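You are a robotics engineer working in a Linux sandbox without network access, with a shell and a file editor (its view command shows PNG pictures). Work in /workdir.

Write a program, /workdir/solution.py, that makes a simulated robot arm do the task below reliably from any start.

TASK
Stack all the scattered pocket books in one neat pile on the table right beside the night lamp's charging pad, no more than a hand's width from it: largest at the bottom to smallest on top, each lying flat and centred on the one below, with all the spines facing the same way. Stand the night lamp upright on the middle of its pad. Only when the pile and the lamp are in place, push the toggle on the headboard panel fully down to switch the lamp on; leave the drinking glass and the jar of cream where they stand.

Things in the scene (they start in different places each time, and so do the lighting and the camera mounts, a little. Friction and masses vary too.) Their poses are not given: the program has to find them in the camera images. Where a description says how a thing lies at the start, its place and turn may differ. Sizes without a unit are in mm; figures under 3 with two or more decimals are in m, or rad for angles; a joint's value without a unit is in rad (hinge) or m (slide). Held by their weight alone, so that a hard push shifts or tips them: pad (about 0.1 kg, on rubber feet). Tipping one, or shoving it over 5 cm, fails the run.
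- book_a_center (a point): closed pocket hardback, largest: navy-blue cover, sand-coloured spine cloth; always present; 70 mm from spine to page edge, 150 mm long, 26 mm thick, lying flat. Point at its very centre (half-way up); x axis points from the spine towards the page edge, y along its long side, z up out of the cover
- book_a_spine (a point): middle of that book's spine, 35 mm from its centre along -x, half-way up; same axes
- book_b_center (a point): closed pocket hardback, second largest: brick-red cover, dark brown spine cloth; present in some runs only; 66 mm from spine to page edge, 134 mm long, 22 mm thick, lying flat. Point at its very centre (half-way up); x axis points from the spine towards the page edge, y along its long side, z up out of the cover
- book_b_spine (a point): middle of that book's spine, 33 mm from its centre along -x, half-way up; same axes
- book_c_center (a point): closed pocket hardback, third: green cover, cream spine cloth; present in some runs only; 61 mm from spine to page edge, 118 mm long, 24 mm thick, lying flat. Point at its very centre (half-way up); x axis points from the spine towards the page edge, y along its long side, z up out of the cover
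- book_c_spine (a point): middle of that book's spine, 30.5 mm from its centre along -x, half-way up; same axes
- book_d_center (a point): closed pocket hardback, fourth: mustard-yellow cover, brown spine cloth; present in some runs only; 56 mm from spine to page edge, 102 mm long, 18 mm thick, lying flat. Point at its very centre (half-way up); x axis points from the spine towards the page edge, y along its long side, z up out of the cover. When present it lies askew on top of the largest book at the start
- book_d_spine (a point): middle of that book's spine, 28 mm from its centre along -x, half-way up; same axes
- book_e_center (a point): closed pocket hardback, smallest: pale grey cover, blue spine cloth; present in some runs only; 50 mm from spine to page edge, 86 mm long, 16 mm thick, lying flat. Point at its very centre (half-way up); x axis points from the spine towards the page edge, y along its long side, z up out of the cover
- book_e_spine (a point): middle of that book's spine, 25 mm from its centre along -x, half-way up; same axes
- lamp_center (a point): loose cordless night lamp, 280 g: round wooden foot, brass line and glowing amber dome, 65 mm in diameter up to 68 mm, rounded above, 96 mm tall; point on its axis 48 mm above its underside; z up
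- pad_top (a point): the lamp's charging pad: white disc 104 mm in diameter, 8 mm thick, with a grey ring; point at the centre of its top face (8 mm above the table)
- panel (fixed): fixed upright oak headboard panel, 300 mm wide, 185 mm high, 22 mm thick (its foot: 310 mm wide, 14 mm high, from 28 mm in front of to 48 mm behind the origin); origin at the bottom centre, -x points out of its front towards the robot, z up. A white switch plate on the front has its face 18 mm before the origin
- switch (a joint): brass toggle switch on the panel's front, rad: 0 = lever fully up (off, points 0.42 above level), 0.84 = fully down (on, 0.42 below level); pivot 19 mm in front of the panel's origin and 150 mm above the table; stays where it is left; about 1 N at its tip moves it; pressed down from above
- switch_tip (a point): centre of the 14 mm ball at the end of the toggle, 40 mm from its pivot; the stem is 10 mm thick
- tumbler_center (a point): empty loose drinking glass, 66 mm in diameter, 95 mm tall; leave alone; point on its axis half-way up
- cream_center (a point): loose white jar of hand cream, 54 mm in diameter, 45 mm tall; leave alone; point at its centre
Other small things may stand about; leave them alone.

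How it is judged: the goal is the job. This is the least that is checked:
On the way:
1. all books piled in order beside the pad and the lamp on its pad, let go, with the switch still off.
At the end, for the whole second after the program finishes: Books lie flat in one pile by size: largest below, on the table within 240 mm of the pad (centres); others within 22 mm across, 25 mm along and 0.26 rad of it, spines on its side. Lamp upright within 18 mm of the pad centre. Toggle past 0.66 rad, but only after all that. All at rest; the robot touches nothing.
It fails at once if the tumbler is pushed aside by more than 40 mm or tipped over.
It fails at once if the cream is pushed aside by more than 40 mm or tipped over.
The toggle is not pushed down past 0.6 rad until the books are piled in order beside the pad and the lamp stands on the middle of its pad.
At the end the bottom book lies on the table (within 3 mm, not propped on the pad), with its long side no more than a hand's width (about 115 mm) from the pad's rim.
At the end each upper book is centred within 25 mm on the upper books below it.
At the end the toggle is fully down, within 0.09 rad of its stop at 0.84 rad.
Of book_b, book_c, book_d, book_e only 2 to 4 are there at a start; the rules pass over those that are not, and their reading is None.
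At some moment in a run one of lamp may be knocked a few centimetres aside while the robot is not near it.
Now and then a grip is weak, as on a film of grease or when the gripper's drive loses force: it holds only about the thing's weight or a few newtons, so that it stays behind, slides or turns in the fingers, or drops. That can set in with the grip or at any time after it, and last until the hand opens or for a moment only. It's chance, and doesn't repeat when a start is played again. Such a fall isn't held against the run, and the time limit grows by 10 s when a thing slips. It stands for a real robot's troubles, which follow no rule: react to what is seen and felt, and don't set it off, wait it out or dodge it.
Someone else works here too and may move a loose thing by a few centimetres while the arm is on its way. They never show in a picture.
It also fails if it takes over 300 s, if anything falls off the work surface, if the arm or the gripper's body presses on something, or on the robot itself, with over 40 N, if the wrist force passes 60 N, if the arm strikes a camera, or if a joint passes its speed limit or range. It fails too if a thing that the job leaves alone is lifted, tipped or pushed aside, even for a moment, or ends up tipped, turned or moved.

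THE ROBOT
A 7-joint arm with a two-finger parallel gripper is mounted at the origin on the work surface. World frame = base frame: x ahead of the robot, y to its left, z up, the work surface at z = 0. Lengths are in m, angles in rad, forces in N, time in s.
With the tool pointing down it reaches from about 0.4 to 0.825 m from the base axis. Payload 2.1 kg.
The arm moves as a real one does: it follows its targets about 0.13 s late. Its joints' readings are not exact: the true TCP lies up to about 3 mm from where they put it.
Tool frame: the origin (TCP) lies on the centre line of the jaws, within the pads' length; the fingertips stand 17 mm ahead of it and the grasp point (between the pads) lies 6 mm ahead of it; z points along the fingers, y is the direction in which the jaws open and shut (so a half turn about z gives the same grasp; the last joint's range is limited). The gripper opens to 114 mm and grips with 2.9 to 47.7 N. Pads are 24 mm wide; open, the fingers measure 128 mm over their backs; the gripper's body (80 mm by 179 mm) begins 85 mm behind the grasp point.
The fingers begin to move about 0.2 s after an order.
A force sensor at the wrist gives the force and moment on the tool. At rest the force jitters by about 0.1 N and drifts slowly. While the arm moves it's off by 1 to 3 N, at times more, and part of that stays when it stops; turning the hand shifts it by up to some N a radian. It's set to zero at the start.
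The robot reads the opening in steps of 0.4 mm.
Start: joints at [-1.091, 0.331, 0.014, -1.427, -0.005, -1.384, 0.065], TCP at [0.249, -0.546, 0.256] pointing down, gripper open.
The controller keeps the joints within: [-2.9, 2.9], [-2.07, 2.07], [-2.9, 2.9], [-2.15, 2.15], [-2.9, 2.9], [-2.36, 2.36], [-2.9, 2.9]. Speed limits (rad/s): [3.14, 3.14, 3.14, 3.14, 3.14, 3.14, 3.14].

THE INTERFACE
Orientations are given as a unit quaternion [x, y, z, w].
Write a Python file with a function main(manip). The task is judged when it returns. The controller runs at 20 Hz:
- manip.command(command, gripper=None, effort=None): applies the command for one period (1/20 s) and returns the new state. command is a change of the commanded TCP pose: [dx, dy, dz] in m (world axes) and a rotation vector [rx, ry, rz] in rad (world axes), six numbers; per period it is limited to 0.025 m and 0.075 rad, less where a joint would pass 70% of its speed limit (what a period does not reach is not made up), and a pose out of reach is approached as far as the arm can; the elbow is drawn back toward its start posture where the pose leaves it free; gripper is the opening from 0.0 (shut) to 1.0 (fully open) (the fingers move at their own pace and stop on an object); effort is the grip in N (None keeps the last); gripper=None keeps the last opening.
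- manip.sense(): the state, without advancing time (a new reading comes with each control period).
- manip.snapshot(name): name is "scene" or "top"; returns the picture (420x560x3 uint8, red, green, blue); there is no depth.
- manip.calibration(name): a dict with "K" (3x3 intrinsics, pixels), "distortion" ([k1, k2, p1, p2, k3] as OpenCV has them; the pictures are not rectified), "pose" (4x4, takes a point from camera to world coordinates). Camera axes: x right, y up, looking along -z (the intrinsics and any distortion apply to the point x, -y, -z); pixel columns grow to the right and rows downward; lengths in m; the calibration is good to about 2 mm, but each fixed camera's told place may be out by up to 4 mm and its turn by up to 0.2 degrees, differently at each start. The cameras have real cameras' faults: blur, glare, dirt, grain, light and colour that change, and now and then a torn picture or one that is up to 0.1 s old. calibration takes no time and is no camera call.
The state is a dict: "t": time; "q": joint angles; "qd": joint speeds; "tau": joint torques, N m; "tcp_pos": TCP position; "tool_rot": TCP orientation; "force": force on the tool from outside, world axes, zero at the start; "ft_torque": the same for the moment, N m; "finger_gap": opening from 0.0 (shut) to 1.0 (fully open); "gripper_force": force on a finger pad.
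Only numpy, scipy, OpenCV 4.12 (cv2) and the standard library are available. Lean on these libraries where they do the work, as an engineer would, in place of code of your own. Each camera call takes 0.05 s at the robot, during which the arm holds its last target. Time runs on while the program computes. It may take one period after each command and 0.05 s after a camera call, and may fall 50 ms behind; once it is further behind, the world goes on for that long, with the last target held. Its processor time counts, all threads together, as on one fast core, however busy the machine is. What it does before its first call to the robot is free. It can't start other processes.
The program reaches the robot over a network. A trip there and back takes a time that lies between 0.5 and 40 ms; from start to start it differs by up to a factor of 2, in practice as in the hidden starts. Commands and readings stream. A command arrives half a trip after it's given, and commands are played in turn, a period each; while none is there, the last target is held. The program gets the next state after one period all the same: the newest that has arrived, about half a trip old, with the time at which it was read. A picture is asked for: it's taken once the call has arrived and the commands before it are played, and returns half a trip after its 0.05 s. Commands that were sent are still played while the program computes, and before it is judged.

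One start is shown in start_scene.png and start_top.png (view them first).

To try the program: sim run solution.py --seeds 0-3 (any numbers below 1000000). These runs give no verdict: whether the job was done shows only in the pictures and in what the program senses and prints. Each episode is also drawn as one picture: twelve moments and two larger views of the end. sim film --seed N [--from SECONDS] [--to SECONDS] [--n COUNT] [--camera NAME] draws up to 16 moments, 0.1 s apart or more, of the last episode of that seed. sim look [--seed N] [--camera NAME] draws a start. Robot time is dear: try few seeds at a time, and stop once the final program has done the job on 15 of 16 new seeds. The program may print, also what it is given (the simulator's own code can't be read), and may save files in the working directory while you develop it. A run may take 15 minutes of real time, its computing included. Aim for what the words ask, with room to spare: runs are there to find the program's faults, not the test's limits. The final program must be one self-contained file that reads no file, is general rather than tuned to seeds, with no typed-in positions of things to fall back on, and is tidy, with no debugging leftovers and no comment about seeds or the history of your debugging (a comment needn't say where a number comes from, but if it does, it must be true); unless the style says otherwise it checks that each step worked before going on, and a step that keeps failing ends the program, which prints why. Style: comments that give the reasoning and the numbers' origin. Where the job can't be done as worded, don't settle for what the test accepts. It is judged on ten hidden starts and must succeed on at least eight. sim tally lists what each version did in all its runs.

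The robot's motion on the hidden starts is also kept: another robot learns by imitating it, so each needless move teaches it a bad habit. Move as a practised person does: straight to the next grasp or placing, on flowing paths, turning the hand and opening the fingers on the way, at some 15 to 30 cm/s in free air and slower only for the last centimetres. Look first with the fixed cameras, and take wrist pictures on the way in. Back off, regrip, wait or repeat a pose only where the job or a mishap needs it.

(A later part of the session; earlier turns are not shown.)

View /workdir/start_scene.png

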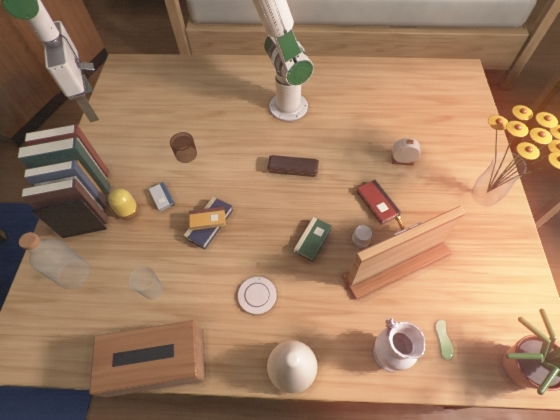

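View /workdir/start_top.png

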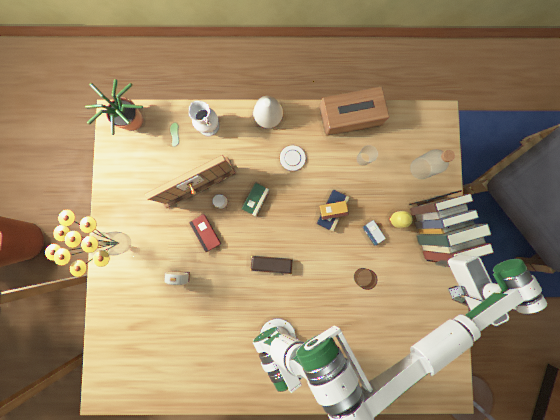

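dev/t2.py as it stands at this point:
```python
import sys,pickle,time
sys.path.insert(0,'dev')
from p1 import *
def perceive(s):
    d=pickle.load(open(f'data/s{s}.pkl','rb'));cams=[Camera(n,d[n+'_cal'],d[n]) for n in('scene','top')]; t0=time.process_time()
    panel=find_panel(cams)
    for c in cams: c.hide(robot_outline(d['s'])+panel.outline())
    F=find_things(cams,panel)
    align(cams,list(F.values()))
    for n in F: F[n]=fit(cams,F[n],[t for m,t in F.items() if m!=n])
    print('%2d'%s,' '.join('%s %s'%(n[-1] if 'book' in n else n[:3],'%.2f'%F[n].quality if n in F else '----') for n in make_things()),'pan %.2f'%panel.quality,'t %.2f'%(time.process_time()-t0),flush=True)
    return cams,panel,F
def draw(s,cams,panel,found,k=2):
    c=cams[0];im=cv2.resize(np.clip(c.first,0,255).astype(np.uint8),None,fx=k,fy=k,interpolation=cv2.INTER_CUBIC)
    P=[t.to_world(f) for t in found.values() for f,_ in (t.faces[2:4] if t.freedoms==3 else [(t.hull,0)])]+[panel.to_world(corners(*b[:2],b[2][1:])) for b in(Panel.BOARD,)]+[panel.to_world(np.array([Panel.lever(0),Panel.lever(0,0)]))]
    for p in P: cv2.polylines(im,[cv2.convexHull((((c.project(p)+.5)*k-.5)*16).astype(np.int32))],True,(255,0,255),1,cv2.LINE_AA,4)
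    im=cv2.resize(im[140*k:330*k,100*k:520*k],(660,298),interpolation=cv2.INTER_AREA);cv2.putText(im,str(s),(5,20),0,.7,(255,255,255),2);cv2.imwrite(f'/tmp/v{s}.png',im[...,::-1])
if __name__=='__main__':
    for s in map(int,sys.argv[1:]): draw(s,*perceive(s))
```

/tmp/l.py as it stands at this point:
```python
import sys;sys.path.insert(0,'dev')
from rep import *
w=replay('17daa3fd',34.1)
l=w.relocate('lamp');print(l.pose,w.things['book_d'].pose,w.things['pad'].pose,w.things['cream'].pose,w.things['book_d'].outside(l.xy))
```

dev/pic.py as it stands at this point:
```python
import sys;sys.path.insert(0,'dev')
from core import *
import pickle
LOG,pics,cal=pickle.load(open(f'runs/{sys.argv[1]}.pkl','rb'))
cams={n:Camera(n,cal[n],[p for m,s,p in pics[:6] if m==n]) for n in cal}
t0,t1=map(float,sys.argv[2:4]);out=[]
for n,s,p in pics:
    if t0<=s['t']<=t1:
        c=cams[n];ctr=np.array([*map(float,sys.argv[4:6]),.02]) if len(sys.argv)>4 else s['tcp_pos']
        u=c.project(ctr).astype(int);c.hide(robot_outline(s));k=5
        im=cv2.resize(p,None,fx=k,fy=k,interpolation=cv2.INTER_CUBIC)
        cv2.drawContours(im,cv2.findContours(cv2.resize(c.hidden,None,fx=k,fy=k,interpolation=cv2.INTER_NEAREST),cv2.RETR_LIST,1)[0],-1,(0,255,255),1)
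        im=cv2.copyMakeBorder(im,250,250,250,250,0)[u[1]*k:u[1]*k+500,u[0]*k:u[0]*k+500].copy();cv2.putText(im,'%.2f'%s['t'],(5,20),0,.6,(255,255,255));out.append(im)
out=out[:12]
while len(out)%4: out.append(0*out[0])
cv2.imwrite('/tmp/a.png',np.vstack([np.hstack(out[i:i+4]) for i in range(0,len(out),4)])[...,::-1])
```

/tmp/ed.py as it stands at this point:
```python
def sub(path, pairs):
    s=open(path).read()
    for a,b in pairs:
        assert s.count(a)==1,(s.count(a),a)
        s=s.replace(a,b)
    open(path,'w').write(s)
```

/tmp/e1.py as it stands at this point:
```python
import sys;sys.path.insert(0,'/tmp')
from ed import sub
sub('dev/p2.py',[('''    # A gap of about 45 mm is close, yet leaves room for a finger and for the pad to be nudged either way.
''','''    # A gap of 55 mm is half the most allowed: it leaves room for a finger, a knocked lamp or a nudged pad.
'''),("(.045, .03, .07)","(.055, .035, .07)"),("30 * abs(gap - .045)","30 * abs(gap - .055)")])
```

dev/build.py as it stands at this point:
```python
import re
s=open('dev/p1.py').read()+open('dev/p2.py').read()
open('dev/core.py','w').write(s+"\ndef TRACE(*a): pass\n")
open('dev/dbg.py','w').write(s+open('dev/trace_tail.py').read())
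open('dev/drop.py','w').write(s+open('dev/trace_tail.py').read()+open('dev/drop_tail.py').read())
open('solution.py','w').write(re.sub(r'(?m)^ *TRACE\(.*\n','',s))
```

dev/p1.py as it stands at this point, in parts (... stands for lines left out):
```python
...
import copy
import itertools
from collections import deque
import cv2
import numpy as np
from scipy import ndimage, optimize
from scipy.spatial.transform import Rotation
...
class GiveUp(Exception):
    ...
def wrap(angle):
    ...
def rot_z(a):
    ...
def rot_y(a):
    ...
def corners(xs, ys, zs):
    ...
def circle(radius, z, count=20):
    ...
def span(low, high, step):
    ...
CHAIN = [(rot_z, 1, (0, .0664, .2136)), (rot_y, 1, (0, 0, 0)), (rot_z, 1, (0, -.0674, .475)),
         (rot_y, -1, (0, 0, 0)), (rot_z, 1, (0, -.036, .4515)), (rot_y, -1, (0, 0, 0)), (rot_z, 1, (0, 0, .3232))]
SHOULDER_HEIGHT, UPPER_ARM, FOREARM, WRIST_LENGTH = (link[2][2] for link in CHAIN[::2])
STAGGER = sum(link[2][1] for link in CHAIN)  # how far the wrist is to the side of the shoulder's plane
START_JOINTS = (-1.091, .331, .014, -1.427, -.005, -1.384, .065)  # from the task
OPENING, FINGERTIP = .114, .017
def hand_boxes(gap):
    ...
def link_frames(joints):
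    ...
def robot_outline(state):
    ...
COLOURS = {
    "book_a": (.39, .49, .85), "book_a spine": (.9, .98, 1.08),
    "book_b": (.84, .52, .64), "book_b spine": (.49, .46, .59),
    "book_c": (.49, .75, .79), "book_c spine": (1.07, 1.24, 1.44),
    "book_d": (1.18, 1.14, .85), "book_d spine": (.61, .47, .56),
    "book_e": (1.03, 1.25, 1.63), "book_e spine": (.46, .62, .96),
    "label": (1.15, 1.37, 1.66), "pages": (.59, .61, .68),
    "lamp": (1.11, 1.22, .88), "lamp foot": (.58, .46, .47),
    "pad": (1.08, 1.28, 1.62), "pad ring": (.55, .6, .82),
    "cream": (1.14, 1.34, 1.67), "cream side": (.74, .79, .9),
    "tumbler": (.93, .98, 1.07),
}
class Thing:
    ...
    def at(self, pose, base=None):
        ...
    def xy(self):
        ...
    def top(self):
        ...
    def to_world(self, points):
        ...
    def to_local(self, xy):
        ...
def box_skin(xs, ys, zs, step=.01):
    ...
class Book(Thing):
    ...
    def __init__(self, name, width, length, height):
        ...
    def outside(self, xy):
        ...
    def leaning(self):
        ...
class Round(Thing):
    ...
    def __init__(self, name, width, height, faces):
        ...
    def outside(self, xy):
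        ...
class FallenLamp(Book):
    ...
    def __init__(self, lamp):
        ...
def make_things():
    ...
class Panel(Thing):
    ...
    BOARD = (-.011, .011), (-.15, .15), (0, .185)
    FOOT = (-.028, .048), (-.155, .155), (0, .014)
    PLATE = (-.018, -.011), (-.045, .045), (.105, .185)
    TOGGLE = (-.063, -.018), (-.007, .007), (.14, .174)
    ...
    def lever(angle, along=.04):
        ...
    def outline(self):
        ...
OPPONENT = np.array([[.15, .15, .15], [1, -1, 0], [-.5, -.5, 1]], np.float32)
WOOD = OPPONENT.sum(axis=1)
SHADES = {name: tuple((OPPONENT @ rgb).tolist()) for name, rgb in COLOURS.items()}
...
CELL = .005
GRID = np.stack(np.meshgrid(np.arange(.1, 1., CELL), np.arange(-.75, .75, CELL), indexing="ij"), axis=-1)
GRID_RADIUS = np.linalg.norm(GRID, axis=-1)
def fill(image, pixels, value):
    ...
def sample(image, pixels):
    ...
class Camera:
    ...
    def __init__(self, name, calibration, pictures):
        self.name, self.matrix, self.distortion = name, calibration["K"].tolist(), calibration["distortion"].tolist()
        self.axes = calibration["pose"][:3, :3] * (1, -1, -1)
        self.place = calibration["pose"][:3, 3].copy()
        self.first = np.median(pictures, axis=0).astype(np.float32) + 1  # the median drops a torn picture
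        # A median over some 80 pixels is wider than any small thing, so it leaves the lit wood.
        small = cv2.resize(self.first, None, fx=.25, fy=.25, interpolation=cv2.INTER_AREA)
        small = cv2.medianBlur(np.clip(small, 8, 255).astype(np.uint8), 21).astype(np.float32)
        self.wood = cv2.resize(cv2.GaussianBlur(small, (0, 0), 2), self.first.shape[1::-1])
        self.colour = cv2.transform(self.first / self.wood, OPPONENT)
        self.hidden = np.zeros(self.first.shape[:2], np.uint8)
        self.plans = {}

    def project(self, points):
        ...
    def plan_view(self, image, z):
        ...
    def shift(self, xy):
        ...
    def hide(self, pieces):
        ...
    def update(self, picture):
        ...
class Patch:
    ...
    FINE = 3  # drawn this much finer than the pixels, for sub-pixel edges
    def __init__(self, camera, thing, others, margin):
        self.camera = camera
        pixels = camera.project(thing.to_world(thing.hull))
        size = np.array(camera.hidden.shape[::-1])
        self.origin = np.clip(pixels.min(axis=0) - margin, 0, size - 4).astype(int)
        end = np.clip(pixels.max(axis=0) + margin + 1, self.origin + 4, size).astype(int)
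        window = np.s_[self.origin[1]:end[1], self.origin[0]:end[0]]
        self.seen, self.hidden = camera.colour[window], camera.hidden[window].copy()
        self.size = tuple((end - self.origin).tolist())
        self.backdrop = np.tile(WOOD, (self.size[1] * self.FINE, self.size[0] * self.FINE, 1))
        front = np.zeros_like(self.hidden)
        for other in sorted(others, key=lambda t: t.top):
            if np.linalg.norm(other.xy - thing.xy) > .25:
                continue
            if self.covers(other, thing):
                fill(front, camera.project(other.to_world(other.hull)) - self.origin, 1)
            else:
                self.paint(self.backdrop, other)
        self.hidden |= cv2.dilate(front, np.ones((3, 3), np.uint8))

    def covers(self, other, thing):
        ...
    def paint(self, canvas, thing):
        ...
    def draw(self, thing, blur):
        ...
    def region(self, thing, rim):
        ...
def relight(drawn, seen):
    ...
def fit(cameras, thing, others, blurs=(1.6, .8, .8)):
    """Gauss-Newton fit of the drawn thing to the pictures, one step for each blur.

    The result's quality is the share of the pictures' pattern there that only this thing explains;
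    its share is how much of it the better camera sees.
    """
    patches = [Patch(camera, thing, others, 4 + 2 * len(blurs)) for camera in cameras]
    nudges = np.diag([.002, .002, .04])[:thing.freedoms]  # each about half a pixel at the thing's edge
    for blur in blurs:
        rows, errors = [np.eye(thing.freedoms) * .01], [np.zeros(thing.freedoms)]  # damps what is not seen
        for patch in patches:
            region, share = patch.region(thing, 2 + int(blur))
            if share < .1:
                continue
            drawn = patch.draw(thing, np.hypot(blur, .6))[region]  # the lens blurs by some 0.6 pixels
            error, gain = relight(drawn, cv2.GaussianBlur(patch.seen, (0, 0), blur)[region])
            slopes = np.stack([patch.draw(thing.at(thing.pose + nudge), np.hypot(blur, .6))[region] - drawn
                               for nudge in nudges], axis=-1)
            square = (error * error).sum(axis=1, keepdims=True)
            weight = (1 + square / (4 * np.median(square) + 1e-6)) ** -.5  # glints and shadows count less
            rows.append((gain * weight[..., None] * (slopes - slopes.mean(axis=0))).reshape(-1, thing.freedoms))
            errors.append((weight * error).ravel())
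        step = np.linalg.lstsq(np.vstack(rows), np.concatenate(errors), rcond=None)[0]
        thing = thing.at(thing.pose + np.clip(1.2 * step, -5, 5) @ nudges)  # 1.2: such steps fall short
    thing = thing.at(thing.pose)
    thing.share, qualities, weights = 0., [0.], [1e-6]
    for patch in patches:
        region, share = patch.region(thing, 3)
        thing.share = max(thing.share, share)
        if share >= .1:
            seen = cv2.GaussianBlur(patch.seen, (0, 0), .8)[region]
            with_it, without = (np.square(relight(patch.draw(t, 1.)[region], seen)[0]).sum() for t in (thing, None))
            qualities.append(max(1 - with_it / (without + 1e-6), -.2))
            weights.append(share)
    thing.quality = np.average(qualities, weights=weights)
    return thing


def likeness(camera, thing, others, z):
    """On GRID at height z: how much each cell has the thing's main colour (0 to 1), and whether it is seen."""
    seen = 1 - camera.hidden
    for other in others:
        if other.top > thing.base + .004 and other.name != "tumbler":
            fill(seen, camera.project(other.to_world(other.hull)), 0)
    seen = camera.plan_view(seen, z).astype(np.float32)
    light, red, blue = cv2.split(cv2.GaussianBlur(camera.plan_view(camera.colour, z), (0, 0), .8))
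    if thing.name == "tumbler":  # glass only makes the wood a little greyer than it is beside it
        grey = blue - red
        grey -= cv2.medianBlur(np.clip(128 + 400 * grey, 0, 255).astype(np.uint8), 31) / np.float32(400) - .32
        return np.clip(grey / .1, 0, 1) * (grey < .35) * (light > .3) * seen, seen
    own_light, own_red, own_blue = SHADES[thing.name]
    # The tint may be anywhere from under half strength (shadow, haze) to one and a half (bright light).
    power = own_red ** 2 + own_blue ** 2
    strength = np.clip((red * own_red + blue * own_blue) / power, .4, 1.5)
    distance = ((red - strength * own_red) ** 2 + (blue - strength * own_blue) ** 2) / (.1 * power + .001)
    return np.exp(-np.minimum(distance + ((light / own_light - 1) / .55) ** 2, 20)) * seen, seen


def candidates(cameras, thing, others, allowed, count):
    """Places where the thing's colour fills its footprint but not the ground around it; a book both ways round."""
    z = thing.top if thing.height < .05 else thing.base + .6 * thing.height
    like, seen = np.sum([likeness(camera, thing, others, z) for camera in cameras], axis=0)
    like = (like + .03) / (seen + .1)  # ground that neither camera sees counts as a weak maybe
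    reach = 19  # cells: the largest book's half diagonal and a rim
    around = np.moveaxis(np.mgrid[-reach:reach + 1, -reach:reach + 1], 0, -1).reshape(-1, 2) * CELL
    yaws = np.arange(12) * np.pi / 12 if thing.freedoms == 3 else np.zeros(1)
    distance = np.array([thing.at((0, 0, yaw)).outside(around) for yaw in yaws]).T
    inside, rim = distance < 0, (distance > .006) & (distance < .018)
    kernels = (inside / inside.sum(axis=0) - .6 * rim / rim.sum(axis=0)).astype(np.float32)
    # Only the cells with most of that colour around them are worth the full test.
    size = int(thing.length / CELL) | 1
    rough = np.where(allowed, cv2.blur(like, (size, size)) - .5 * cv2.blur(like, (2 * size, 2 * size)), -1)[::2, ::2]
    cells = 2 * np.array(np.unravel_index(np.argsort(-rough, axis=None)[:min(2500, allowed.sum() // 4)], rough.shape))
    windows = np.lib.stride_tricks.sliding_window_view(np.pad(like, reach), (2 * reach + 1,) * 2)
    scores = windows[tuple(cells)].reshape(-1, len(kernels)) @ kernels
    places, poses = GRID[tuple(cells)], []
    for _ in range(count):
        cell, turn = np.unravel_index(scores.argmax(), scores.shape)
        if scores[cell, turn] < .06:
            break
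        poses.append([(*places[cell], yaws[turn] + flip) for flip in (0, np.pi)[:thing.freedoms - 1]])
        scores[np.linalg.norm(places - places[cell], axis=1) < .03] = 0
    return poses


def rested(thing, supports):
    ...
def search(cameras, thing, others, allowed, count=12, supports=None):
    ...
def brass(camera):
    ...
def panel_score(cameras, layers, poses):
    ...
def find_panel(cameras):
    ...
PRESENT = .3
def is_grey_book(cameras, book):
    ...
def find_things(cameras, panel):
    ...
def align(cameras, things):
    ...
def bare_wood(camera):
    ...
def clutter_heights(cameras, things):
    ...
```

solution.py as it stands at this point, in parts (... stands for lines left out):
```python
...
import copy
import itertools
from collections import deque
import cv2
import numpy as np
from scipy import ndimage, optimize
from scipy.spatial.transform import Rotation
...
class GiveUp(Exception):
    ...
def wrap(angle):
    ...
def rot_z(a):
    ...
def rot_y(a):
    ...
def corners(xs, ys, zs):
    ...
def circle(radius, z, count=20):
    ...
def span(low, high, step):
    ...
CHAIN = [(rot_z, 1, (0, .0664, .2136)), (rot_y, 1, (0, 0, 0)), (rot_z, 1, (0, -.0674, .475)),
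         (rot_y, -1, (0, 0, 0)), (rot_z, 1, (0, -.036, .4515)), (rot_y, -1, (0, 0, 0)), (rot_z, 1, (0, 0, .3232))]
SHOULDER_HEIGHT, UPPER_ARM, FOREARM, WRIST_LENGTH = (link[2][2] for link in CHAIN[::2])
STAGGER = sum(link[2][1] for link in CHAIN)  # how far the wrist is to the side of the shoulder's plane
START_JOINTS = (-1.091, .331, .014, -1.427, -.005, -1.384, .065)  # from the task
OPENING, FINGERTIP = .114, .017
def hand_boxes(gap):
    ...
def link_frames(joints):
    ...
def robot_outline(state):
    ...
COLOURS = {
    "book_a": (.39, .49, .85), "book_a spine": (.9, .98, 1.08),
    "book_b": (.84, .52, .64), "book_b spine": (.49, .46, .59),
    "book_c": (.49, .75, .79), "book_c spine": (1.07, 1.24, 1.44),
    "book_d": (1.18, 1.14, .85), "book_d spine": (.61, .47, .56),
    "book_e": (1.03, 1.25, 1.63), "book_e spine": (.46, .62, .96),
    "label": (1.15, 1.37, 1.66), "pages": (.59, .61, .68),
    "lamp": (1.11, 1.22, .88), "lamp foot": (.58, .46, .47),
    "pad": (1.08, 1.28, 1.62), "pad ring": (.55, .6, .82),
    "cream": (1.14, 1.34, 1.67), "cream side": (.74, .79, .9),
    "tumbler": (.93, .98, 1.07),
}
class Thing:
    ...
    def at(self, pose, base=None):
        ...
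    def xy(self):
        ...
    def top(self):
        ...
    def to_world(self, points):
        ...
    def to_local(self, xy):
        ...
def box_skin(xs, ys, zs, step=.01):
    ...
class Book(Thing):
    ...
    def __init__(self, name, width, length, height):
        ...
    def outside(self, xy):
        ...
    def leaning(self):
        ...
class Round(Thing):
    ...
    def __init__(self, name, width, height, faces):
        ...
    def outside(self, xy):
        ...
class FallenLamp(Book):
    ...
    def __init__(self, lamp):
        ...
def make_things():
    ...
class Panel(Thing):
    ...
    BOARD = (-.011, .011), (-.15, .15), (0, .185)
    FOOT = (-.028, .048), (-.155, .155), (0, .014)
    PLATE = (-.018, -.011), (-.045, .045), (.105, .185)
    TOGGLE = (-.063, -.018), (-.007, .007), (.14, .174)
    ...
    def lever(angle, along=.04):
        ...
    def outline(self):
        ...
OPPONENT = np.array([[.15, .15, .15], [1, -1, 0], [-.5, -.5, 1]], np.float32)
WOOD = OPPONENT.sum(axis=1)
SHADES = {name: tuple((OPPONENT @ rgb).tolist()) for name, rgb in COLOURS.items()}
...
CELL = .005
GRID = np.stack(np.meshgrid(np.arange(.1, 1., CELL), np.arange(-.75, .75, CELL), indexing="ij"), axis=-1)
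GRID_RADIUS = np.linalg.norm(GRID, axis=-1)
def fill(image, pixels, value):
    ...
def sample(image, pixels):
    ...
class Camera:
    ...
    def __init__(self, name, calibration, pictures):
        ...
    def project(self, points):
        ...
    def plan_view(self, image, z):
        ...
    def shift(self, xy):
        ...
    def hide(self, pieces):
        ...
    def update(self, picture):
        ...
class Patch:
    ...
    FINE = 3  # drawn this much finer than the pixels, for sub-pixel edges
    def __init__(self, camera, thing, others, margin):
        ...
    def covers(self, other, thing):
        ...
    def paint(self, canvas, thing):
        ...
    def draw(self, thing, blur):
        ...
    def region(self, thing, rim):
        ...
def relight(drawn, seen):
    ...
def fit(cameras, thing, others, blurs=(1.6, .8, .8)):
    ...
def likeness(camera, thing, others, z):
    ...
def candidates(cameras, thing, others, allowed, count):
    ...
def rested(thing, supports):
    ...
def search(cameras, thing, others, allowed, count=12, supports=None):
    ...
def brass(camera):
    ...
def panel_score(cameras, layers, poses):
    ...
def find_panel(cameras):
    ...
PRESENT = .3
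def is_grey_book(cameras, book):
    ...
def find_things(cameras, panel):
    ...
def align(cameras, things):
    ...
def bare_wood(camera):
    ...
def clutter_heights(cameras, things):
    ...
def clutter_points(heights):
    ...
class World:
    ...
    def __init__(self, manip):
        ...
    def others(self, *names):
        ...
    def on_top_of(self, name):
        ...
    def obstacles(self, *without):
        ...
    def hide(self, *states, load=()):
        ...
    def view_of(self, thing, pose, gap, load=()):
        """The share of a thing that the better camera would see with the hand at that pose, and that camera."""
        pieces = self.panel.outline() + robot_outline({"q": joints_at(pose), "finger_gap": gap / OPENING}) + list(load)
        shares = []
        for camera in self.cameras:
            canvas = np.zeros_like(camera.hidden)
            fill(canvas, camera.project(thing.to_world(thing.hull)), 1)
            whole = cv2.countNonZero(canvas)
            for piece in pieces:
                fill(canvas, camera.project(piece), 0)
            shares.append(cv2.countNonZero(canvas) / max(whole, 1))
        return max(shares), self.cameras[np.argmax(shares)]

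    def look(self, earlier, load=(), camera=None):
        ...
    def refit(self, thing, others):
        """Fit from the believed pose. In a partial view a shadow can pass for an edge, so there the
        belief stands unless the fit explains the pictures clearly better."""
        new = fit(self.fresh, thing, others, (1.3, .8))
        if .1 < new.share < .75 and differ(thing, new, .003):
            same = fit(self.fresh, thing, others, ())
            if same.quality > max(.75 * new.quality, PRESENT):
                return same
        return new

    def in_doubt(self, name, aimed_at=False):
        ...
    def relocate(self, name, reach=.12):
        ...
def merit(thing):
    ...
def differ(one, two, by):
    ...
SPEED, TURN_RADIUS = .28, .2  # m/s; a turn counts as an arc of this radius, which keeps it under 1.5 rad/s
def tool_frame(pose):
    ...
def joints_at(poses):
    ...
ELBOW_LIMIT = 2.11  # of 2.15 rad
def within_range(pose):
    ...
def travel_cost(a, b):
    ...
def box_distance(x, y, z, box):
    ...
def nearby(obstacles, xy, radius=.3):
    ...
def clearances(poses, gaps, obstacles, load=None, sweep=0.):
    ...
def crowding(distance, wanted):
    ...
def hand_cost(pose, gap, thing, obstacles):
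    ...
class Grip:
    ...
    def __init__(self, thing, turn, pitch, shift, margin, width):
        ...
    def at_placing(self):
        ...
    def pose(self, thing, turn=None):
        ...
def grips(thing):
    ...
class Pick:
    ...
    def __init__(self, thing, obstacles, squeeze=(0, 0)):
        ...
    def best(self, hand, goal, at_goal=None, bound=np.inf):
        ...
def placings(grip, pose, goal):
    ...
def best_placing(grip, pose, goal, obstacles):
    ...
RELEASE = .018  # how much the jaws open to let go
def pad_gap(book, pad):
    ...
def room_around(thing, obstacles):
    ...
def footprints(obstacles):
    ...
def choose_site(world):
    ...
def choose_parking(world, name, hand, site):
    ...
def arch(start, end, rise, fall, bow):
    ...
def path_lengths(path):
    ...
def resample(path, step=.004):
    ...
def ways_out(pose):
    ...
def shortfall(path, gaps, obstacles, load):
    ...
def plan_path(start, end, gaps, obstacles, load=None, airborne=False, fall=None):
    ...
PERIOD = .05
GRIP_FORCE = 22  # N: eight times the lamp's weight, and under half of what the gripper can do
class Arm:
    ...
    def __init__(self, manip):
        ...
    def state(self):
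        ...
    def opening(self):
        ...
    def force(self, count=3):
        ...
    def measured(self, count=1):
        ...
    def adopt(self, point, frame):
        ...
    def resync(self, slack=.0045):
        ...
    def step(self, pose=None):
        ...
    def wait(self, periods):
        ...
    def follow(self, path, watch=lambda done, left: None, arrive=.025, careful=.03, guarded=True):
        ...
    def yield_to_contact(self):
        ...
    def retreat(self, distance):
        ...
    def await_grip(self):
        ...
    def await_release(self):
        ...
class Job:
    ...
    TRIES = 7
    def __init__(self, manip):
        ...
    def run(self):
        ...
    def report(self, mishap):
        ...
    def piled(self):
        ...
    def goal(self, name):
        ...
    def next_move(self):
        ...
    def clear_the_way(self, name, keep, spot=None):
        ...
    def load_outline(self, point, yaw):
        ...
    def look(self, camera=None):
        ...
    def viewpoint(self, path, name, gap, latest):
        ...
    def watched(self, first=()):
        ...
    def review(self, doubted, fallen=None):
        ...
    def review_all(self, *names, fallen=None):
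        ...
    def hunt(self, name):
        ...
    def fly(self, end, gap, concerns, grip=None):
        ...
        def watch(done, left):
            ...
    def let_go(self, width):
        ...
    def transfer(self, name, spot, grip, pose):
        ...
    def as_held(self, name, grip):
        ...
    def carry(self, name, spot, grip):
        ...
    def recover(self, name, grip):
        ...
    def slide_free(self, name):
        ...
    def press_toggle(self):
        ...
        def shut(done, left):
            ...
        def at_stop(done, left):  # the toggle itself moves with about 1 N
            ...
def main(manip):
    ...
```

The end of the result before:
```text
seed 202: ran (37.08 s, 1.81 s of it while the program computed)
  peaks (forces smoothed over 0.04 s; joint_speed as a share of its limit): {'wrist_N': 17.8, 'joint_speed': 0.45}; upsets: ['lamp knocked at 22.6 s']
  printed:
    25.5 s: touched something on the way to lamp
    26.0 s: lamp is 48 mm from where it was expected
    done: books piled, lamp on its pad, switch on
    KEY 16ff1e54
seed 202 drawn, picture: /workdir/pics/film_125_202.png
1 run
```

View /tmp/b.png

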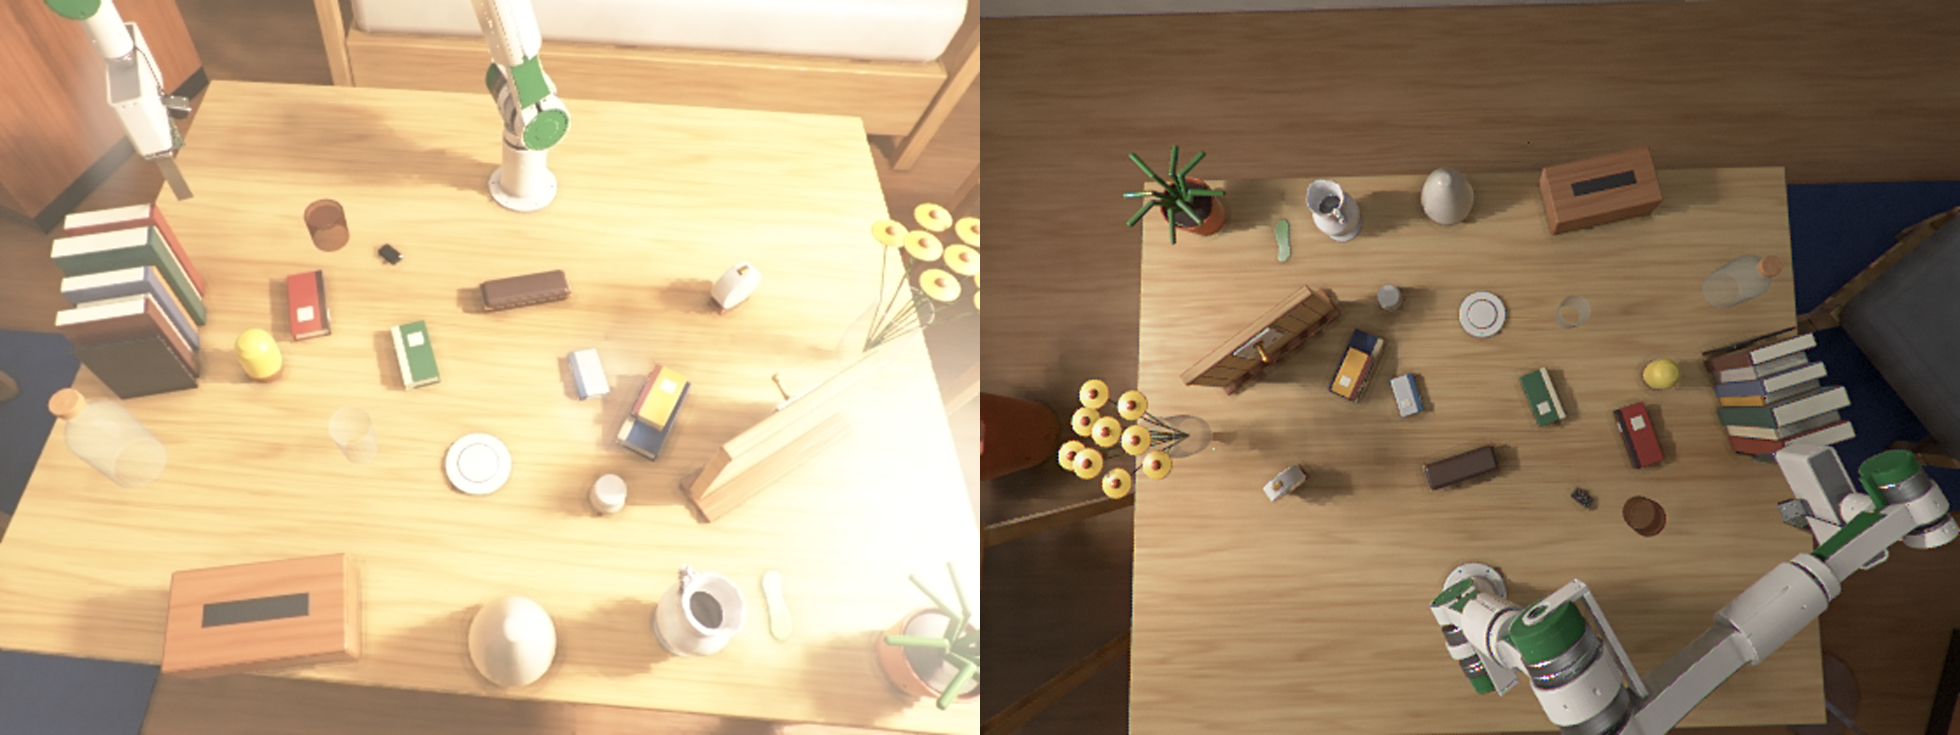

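```bash
cd /workdir; export OMP_NUM_THREADS=1; cat > /tmp/l.py <<'EOF'
import sys;sys.path.insert(0,'dev')
from t2 import *
cams,panel,F=perceive(203);T=make_things();d=T['book_d'];d.base=.026
ok=(GRID_RADIUS>.36)&(GRID_RADIUS<.85)
for t in (d,T['book_a']):
  for poses in candidates(cams,t,[],ok,12):
    b=max((fit(cams,t.at(p),[],(2.,)) for p in poses),key=lambda t:t.quality);f=fit(cams,b,[])
    print(t.name,np.round(poses[0],2),'%.2f %.2f'%(b.quality,f.quality),f.pose.round(3),[round(fit([c],f,[],()).quality,2) for c in cams])
EOF
python3 /tmp/l.py; python3 dev/an.py 16ff1e54 22 28 | grep -v offset; python3 dev/pic.py 16ff1e54 22.5 26.5 .56 -.33
```

View /tmp/a.png

```text
203 a ---- b 0.85 c 0.83 d ---- e 0.88 lam 0.47 pad 0.92 cre 0.83 tum 0.55 pan 0.50 t 2.69
book_d [ 0.31 -0.53  2.09] -0.19 -0.16 [ 0.315 -0.532  2.116] [np.float64(-0.2), np.float64(-0.12)]
book_d [0.31 0.66 0.79] -0.03 -0.03 [0.317 0.658 3.912] [np.float64(-0.2), np.float64(0.13)]
book_d [0.34 0.43 2.09] -0.20 -0.20 [0.343 0.437 2.233] [np.float64(-0.2), np.float64(-0.2)]
book_d [ 0.28 -0.55  2.36] -0.20 -0.20 [ 0.289 -0.548  5.761] [np.float64(-0.2), np.float64(-0.2)]
book_d [ 0.34 -0.52  2.09] -0.14 -0.13 [ 0.341 -0.522  2.101] [np.float64(-0.2), np.float64(-0.06)]
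book_d [0.32 0.69 2.36] -0.07 -0.07 [0.315 0.689 5.47 ] [np.float64(-0.2), np.float64(0.06)]
book_d [0.35 0.48 1.31] -0.20 -0.20 [0.351 0.484 1.409] [np.float64(-0.2), np.float64(-0.2)]
book_d [ 0.31 -0.5   0.52] -0.20 -0.20 [ 0.313 -0.5    0.545] [np.float64(-0.2), np.float64(-0.2)]
book_d [ 0.24 -0.6   2.36] -0.18 -0.09 [ 0.253 -0.6    2.422] [np.float64(0.01), np.float64(-0.2)]
book_d [0.36 0.51 2.09] -0.20 -0.20 [0.361 0.511 2.178] [np.float64(-0.2), np.float64(-0.2)]
book_d [0.34 0.4  0.79] -0.20 -0.20 [0.339 0.405 0.813] [np.float64(-0.2), np.float64(-0.2)]
book_d [0.32 0.46 2.88] -0.20 -0.20 [0.328 0.463 2.912] [np.float64(-0.2), np.float64(-0.2)]
book_a [0.56 0.22 0.  ] 0.16 0.16 [0.561 0.217 3.067] [np.float64(0.2), np.float64(0.12)]
book_a [0.54 0.26 0.79] 0.04 0.04 [0.536 0.256 0.685] [np.float64(0.07), np.float64(0.01)]
book_a [0.53 0.21 2.36] 0.05 0.06 [0.515 0.197 5.376] [np.float64(0.08), np.float64(0.03)]
book_a [0.6  0.21 1.05] 0.17 0.17 [0.607 0.209 4.216] [np.float64(0.16), np.float64(0.19)]
book_a [0.56 0.19 0.  ] 0.18 0.18 [0.559 0.191 2.939] [np.float64(0.23), np.float64(0.13)]
book_a [ 0.51 -0.59  0.26] -0.08 -0.09 [ 0.494 -0.61   3.534] [np.float64(-0.2), np.float64(0.01)]
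book_a [0.59 0.26 2.36] 0.18 0.18 [0.576 0.257 5.628] [np.float64(0.17), np.float64(0.2)]
book_a [0.51 0.24 1.57] 0.02 0.05 [0.515 0.223 4.859] [np.float64(0.09), np.float64(0.02)]
book_a [ 0.27 -0.68  0.  ] -0.08 -0.09 [ 0.284 -0.7    2.874] [np.float64(-0.1), np.float64(-0.06)]
book_a [0.63 0.37 0.52] 0.00 0.00 [0.63  0.37  0.524] [np.float64(0.0), np.float64(0.0)]
book_a [ 0.48 -0.6   2.36] -0.02 -0.08 [ 0.476 -0.605  2.711] [np.float64(-0.2), np.float64(0.04)]
book_a [ 0.51 -0.56  0.  ] -0.16 -0.12 [ 0.5   -0.591  3.141] [np.float64(-0.2), np.float64(-0.04)]
22.42 doubt book_b 1 d [ 0.2 -0.1 -0.5] z 0.026 q 0.77 sh 0.83
22.42 doubt pad 1 d [-1.3 -0.1  0. ] z 0.000 q 0.90 sh 1.00
23.22 flown [None]
23.32 plan lamp 1.5 {'pitch': 0.0, 'shift': 0.0, 'gap': 0.091} (np.float64(0.0), 'pad')
23.32 path [0.0675, 5]
24.74 doubt lamp 1 d [-20.  20.   0.] z 0.000 q -0.03 sh 0.27
24.74 doubt book_d 1 d [0. 0. 0.] z 0.048 q 0.72 sh 0.56
24.79 doubt tumbler 1 d [0. 0. 0.] z 0.000 q 0.00 sh 0.00
25.54 flown ['contact']
26.28 relocate lamp 2 d [-47.8   1.    0. ] z 0.000 q 0.59 sh 0.52
26.28 doubt book_d 2 d [ 1.5 -4.7 -1.4] z 0.048 q 0.78 sh 1.00
26.28 doubt pad 2 d [-0.1 -0.1  0. ] z 0.000 q 0.87 sh 1.00
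26.28 doubt cream 2 d [ 0.  -0.2  0. ] z 0.000 q 0.86 sh 1.00
26.28 doubt tumbler 2 d [0.  0.5 0. ] z 0.000 q 0.52 sh 1.00
26.35 plan lamp 1.3 {'pitch': 0.0, 'shift': 0.0, 'gap': 0.091} (np.float64(0.0), 'book_b')
26.35 path [0.017499999999999998, 3]
26.83 doubt lamp 1 d [ 1.2 -2.3  0. ] z 0.000 q 0.77 sh 0.45
26.83 doubt tumbler 1 d [-0.7  0.3  0. ] z 0.000 q 0.51 sh 1.00
```

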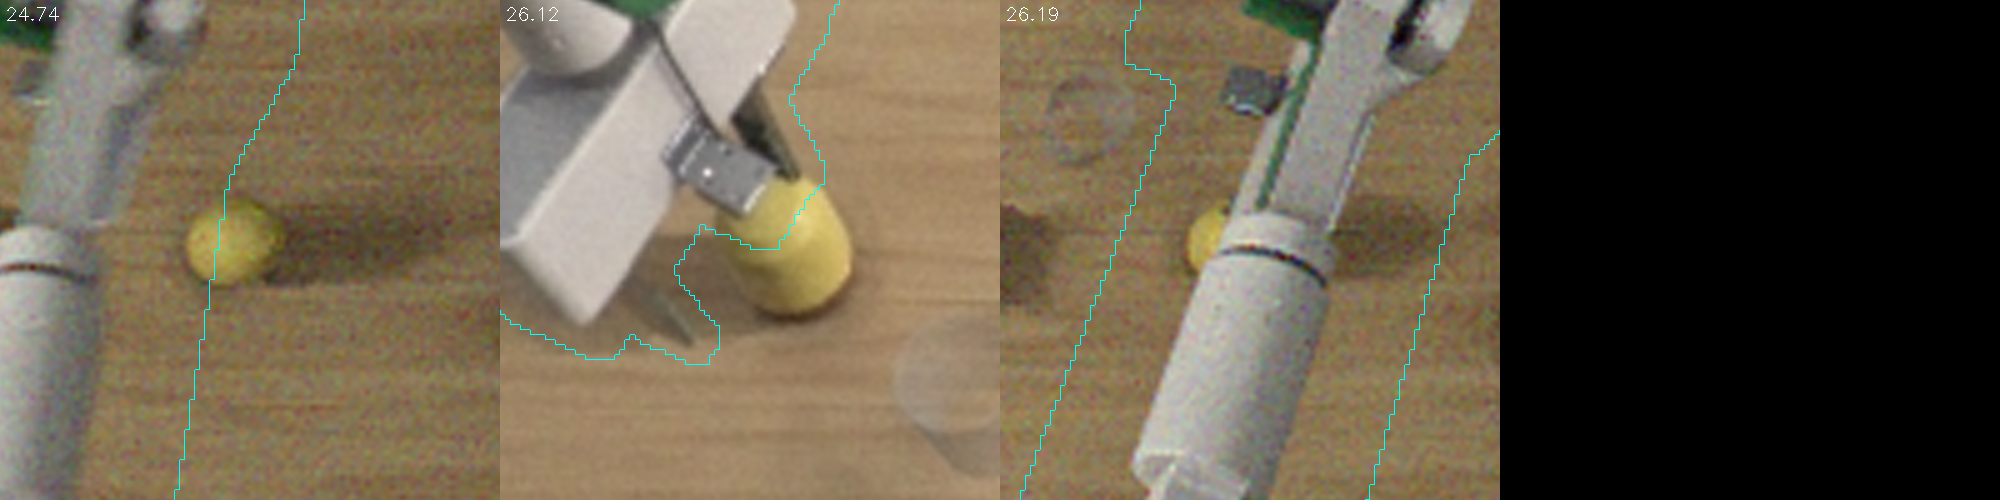

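```bash
cd /workdir; export OMP_NUM_THREADS=1; cat > /tmp/l.py <<'EOF'
import sys;sys.path.insert(0,'dev')
from t2 import *
cams,panel,F=perceive(203);T=make_things();d=T['book_d'];d.base=.026
f=max((fit(cams,d.at((.54,.26,y)),[],(2.,1.6,1.,.8)) for y in np.arange(12)*np.pi/6),key=lambda t:t.quality);print(f.pose,f.quality,[round(fit([c],f,[],()).quality,2) for c in cams])
print(SHADES['book_d']);ims=[]
for c in cams:
    u=c.project(f.to_world(np.array([.005,-.02,.018]))).astype(int);print(c.first[u[1],u[0]],c.wood[u[1],u[0]],c.colour[u[1],u[0]])
    ims.append(likeness(c,d,[],d.top)[0])
cv2.imwrite('/tmp/a.png',cv2.resize((np.hstack(ims)*255).astype(np.uint8),None,fx=3,fy=3))
EOF
python3 /tmp/l.py
```

View /tmp/a.png

```text
203 a ---- b 0.85 c 0.83 d ---- e 0.88 lam 0.47 pad 0.92 cre 0.83 tum 0.55 pan 0.50 t 4.12
[0.53754496 0.25657134 4.56605778] 0.06935649622652178 [np.float64(-0.01), np.float64(0.15)]
(0.47550001889467236, 0.040000000000000036, -0.30999999999999994)
[255. 244. 155.] [237.05127 203.3425  155.6068 ] [ 0.49076447 -0.12422931 -0.14173084]
[175. 132.  69.] [123.78828 100.87804  72.28725] [ 0.55151105  0.10519338 -0.40658224]
```

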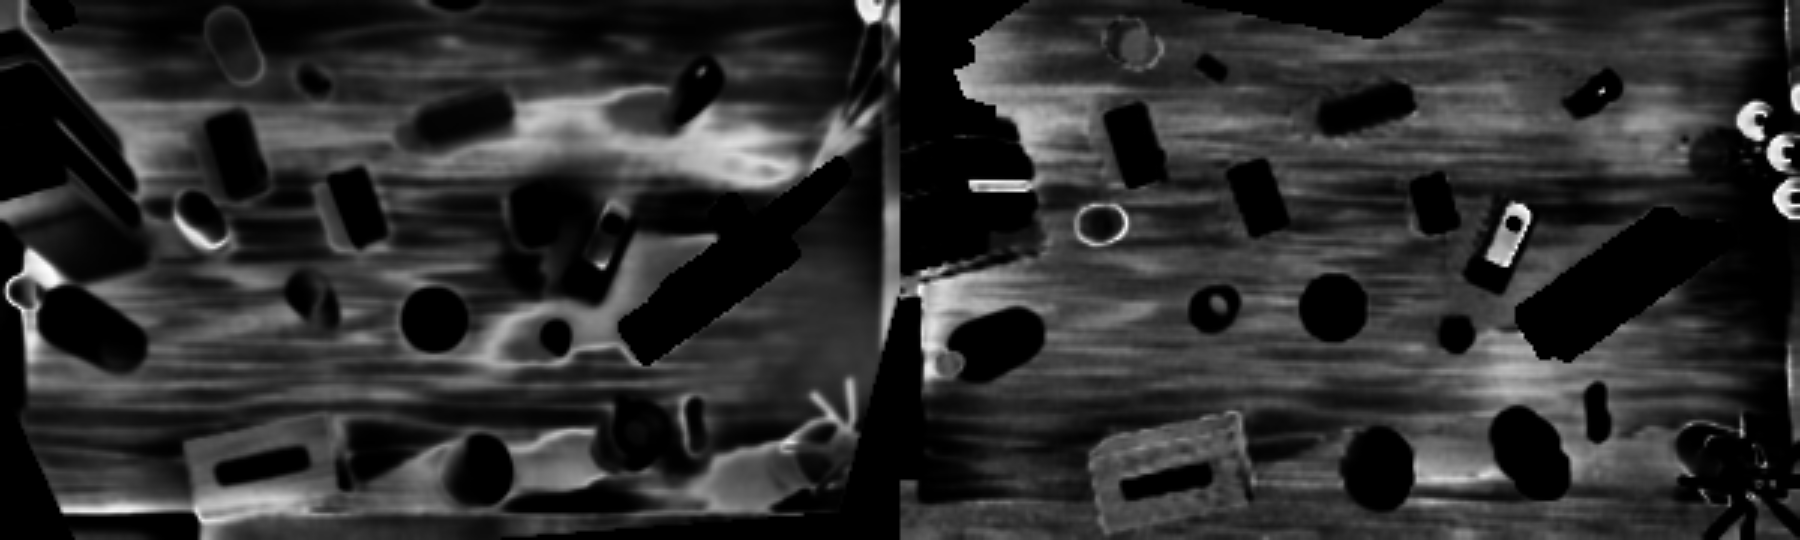

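```bash
cd /workdir; export OMP_NUM_THREADS=1; nproc; cat > dev/stress.py <<'EOF'
import sys,pickle,os
sys.path.insert(0,'dev')
from p1 import *
def run(d,which=None,level=0,haze=0):
    cams=[]
    for n in('scene','top'):
        ims=d[n]
        if n==which:
            g=level/np.median(ims[0][150:300,150:400,0]);ims=[np.clip(i*g*(1-haze/255)+haze,0,255).astype(np.uint8) for i in ims]
        cams.append(Camera(n,d[n+'_cal'],ims))
    panel=find_panel(cams)
    for c in cams: c.hide(robot_outline(d['s'])+panel.outline())
    F=find_things(cams,panel);F['panel']=panel
    return {n:(t.pose,t.quality) for n,t in F.items()}
for s in map(int,sys.argv[1:]):
    d=pickle.load(open(f'data/s{s}.pkl','rb'));f=f'/tmp/base{s}.pkl'
    if not os.path.exists(f): pickle.dump(run(d),open(f,'wb'))
    B=pickle.load(open(f,'rb'))
    for a in((),('scene',270,30),('top',270,30)):
        R=run(d,*a);bad=[]
        for n in sorted({*B,*R}):
            if n not in R: bad.append('-'+n)
            elif n not in B: bad.append('+%s%.2f'%(n,R[n][1]))
            elif np.linalg.norm((B[n][0]-R[n][0])[:2])>.007 or abs(wrap(B[n][0][2]-R[n][0][2]))>.12: bad.append('~%s%.0f'%(n,1e3*np.linalg.norm((B[n][0]-R[n][0])[:2])))
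        if R['panel'][1]<.43: bad.append('lowpanel')
        if bad: print(s,a,bad,flush=True)
EOF
time (echo 203; seq 0 95) | xargs -P$(nproc) -n7 python3 dev/stress.py | sort -n
```

```text
1
1 ('scene', 270, 30) ['~tumbler883']
8 ('scene', 270, 30) ['~tumbler610']
9 ('scene', 270, 30) ['-lamp', '~tumbler727']
9 ('top', 270, 30) ['-lamp']
11 ('top', 270, 30) ['lowpanel']
12 ('scene', 270, 30) ['-book_a', '-book_d']
12 ('top', 270, 30) ['-book_a', '-book_d']
14 ('scene', 270, 30) ['~tumbler511']
15 ('scene', 270, 30) ['~tumbler396']
16 ('scene', 270, 30) ['~panel12']
17 ('scene', 270, 30) ['~tumbler704']
17 ('top', 270, 30) ['-book_e', '~tumbler423']
18 ('scene', 270, 30) ['-book_a', '-book_d', '~tumbler426']
19 ('scene', 270, 30) ['~tumbler756']
19 ('top', 270, 30) ['~tumbler759']
20 ('top', 270, 30) ['~book_a11', '-lamp']
22 ('top', 270, 30) ['~tumbler387']
23 ('scene', 270, 30) ['~panel7']
23 ('top', 270, 30) ['~panel10']
25 ('scene', 270, 30) ['~book_a6']
27 ('top', 270, 30) ['-lamp']
38 ('scene', 270, 30) ['~tumbler496']
38 ('top', 270, 30) ['~tumbler497']
45 ('top', 270, 30) ['-book_e']
53 ('top', 270, 30) ['-lamp']
54 ('top', 270, 30) ['-lamp']
56 ('scene', 270, 30) ['~tumbler356']
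56 ('top', 270, 30) ['~tumbler756']
58 ('scene', 270, 30) ['~tumbler365']
59 ('scene', 270, 30) ['-book_a', '-book_d']
59 ('top', 270, 30) ['-book_a', '-book_d']
61 ('scene', 270, 30) ['~tumbler477']
64 ('scene', 270, 30) ['~tumbler442']
64 ('top', 270, 30) ['~panel9']
65 ('top', 270, 30) ['-book_a', '-book_d', '-lamp']
66 ('scene', 270, 30) ['~tumbler764']
66 ('top', 270, 30) ['~tumbler756']
67 ('scene', 270, 30) ['-book_a', '-book_d']
67 ('top', 270, 30) ['-book_a', '-book_d']
68 ('scene', 270, 30) ['-tumbler']
68 ('top', 270, 30) ['-lamp']
70 ('scene', 270, 30) ['~book_a10']
70 ('top', 270, 30) ['~tumbler698']
71 ('top', 270, 30) ['~book_a6']
72 ('top', 270, 30) ['~panel1132', 'lowpanel']
76 ('scene', 270, 30) ['-tumbler']
76 ('top', 270, 30) ['~book_a5']
84 ('scene', 270, 30) ['~tumbler670']
85 ('scene', 270, 30) ['~tumbler434']
86 ('scene', 270, 30) ['~book_a11']
86 ('top', 270, 30) ['~book_a10', '-lamp']
94 ('scene', 270, 30) ['~tumbler420']
203 ('scene', 270, 30) ['~panel7']
203 ('top', 270, 30) ['-lamp', '~panel7', '~tumbler376']

real	12m49.601s
user	12m44.408s
sys	0m3.992s
```

```bash
cd /workdir; export OMP_NUM_THREADS=1; python3 - <<'EOF'
import pickle,numpy as np
v=[int(np.median(pickle.load(open(f'data/s{s}.pkl','rb'))[n][0][150:300,150:400,0])) for s in [*range(96),203] for n in('scene','top')]
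print(sorted(v)[:8],np.median(v),sorted(v)[-24:],v[-2:])
EOF
cat > /tmp/e1.py <<'EOF'
import sys;sys.path.insert(0,'/tmp')
from ed import sub
sub('dev/p1.py',[('''        self.colour = cv2.transform(self.first / self.wood, OPPONENT)
''','''        self.colour = cv2.transform(self.first / self.wood, OPPONENT)
        # Where the wood is nearly burnt out, brighter colours clip, so the other camera should decide.
        self.trust = np.interp(self.wood.max(axis=2), (205, 245), (1, .15)).astype(np.float32)
'''),
('''        self.size = tuple((end - self.origin).tolist())
''','''        self.size, self.trust = tuple((end - self.origin).tolist()), camera.trust[window].mean()
'''),
('''            weights.append(share)''','''            weights.append(share * patch.trust)'''),
('''    seen = camera.plan_view(seen, z).astype(np.float32)
''','''    seen = camera.plan_view(seen * camera.trust, z)
'''),
('''and whether it is seen."""''','''and how well it is seen."""'''),
('''    size = int(thing.length / CELL) | 1
    rough = np.where(allowed, cv2.blur(like, (size, size)) - .5 * cv2.blur(like, (2 * size, 2 * size)), -1)[::2, ::2]
''','''    inner, outer = (cv2.blur(like, (int(size / CELL) | 1,) * 2) for size in (thing.width, 1.5 * thing.length))
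    rough = np.where(allowed, inner - .6 * outer, -1)[::2, ::2]
'''),
])
sub('dev/p2.py',[('''        if .1 < new.share < .75 and differ(thing, new, .003):
            same = fit(self.fresh, thing, others, ())
            if same.quality > max(.75 * new.quality, PRESENT):
''','''        if new.share < .75 and differ(thing, new, .003):
            same = fit(self.fresh, thing, others, ())
            if same.quality > max(.75 * new.quality, PRESENT) or new.share < .3:
'''),
('''        belief stands unless the fit explains the pictures clearly better."""''','''        belief stands unless the fit explains the pictures clearly better, and without sliding out of view."""'''),
('''            shares.append(cv2.countNonZero(canvas) / max(whole, 1))
''','''            trust = cv2.mean(camera.trust, canvas)[0]
            shares.append(cv2.countNonZero(canvas) / max(whole, 1) * (.7 + .3 * trust))
'''),
])
EOF
python3 /tmp/e1.py; python3 dev/build.py; rm /tmp/base203.pkl; time python3 dev/stress.py 1 8 9 12 17 18 19 20 27 38 45 53 56 59 65 66 67 68 76 86 203; python3 dev/t2.py 203
```

```text
[117, 122, 122, 124, 124, 125, 125, 125] 166.0 [199, 199, 201, 202, 204, 204, 204, 205, 206, 210, 215, 220, 220, 222, 223, 228, 228, 229, 230, 230, 231, 243, 247, 251] [251, 143]
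9 ('scene', 270, 30) ['-lamp', '~tumbler369']
18 ('scene', 270, 30) ['~tumbler426']
27 ('top', 270, 30) ['-lamp', '~tumbler339']
38 ('scene', 270, 30) ['~tumbler496']
45 ('top', 270, 30) ['~book_a8']
53 ('top', 270, 30) ['~book_a7']
56 ('scene', 270, 30) ['~tumbler356']
59 ('scene', 270, 30) ['-book_a']
65 ('top', 270, 30) ['-book_a', '-book_d']
67 ('top', 270, 30) ['-book_a', '-book_d']
68 ('top', 270, 30) ['-lamp', '~tumbler742']
76 () ['~book_a5']
76 ('top', 270, 30) ['~book_a5']
203 ('scene', 270, 30) ['~panel7']
203 ('top', 270, 30) ['-book_a', '-book_d', '-lamp', '~panel7', '~tumbler376']
203 a 0.67 b 0.85 c 0.85 d 0.76 e 0.90 lam 0.66 pad 0.93 cre 0.83 tum 0.71 pan 0.50 t 2.14

real	2m6.229s
user	2m5.630s
sys	0m0.472s
```

```bash
cd /workdir; export OMP_NUM_THREADS=1; cat > /tmp/l.py <<'EOF'
import sys,pickle
sys.path.insert(0,'dev')
from p1 import *
for s,which in((59,'scene'),(65,'top'),(67,'top'),(67,None),(203,None),(76,None),(9,'scene'),(27,'top')):
    d=pickle.load(open(f'data/s{s}.pkl','rb'));cams=[];B=pickle.load(open(f'/tmp/base{s}.pkl','rb'))
    for n in('scene','top'):
        ims=d[n]
        if n==which:
            g=270/np.median(ims[0][150:300,150:400,0]);ims=[np.clip(i*g*(1-30/255)+30,0,255).astype(np.uint8) for i in ims]
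        cams.append(Camera(n,d[n+'_cal'],ims))
    T=make_things();ok=(GRID_RADIUS>.36)&(GRID_RADIUS<.85);L=T['lamp'].at(B['lamp'][0])
    def rank(t,o): return [i for i,p in enumerate(candidates(cams,t,o,ok,40)) if np.linalg.norm(p[0][:2]-t.xy)<.025][:1]
    q=lambda t,o:[round(float(fit(c,t,o).quality),2) for c in (cams,cams[:1],cams[1:])]
    print(s,which,'lamp',q(L,[]),rank(L,[]),[int(np.median(c.wood[150:300,150:400,0])) for c in cams])
    if 'book_d' in B:
        D=T['book_d'].at(B['book_d'][0],.026);A=T['book_a'].at(B['book_a'][0])
        print('   d',q(D,[]),rank(D,[]),'d|a',q(D,[A]),'a|d',q(A,[D]),rank(A,[D]))
EOF
python3 /tmp/l.py
```

```text
59 scene lamp [0.54, 0.16, 0.67] [0] [254, 133]
   d [0.54, 0.37, 0.63] [2] d|a [0.68, 0.43, 0.81] a|d [0.61, 0.63, 0.62] [16]
65 top lamp [0.38, 0.44, 0.17] [1] [231, 254]
   d [0.49, 0.53, 0.47] [21] d|a [0.72, 0.74, 0.73] a|d [0.71, 0.72, 0.72] [0]
67 top lamp [0.54, 0.56, 0.64] [0] [188, 254]
   d [0.22, 0.22, 0.51] [] d|a [0.37, 0.31, 0.68] a|d [0.52, 0.54, 0.7] [3]
67 None lamp [0.64, 0.56, 0.8] [0] [188, 141]
   d [0.42, 0.22, 0.66] [4] d|a [0.6, 0.31, 0.87] a|d [0.62, 0.54, 0.77] [0]
203 None lamp [0.63, 0.19, 0.76] [0] [252, 144]
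   d [0.58, 0.47, 0.67] [4] d|a [0.7, 0.6, 0.77] a|d [0.6, 0.64, 0.68] [0]
76 None lamp [0.69, 0.72, 0.69] [0] [191, 148]
   d [0.59, 0.64, 0.54] [0] d|a [0.8, 0.81, 0.79] a|d [0.49, 0.48, 0.49] [6]
9 scene lamp [0.49, 0.4, 0.58] [34] [254, 222]
   d [0.59, 0.5, 0.65] [1] d|a [0.84, 0.73, 0.89] a|d [0.81, 0.72, 0.86] [0]
27 top lamp [0.21, 0.2, 0.23] [2] [248, 254]
   d [0.53, 0.55, 0.65] [0] d|a [0.74, 0.75, 0.85] a|d [0.73, 0.69, 0.88] [0]
```

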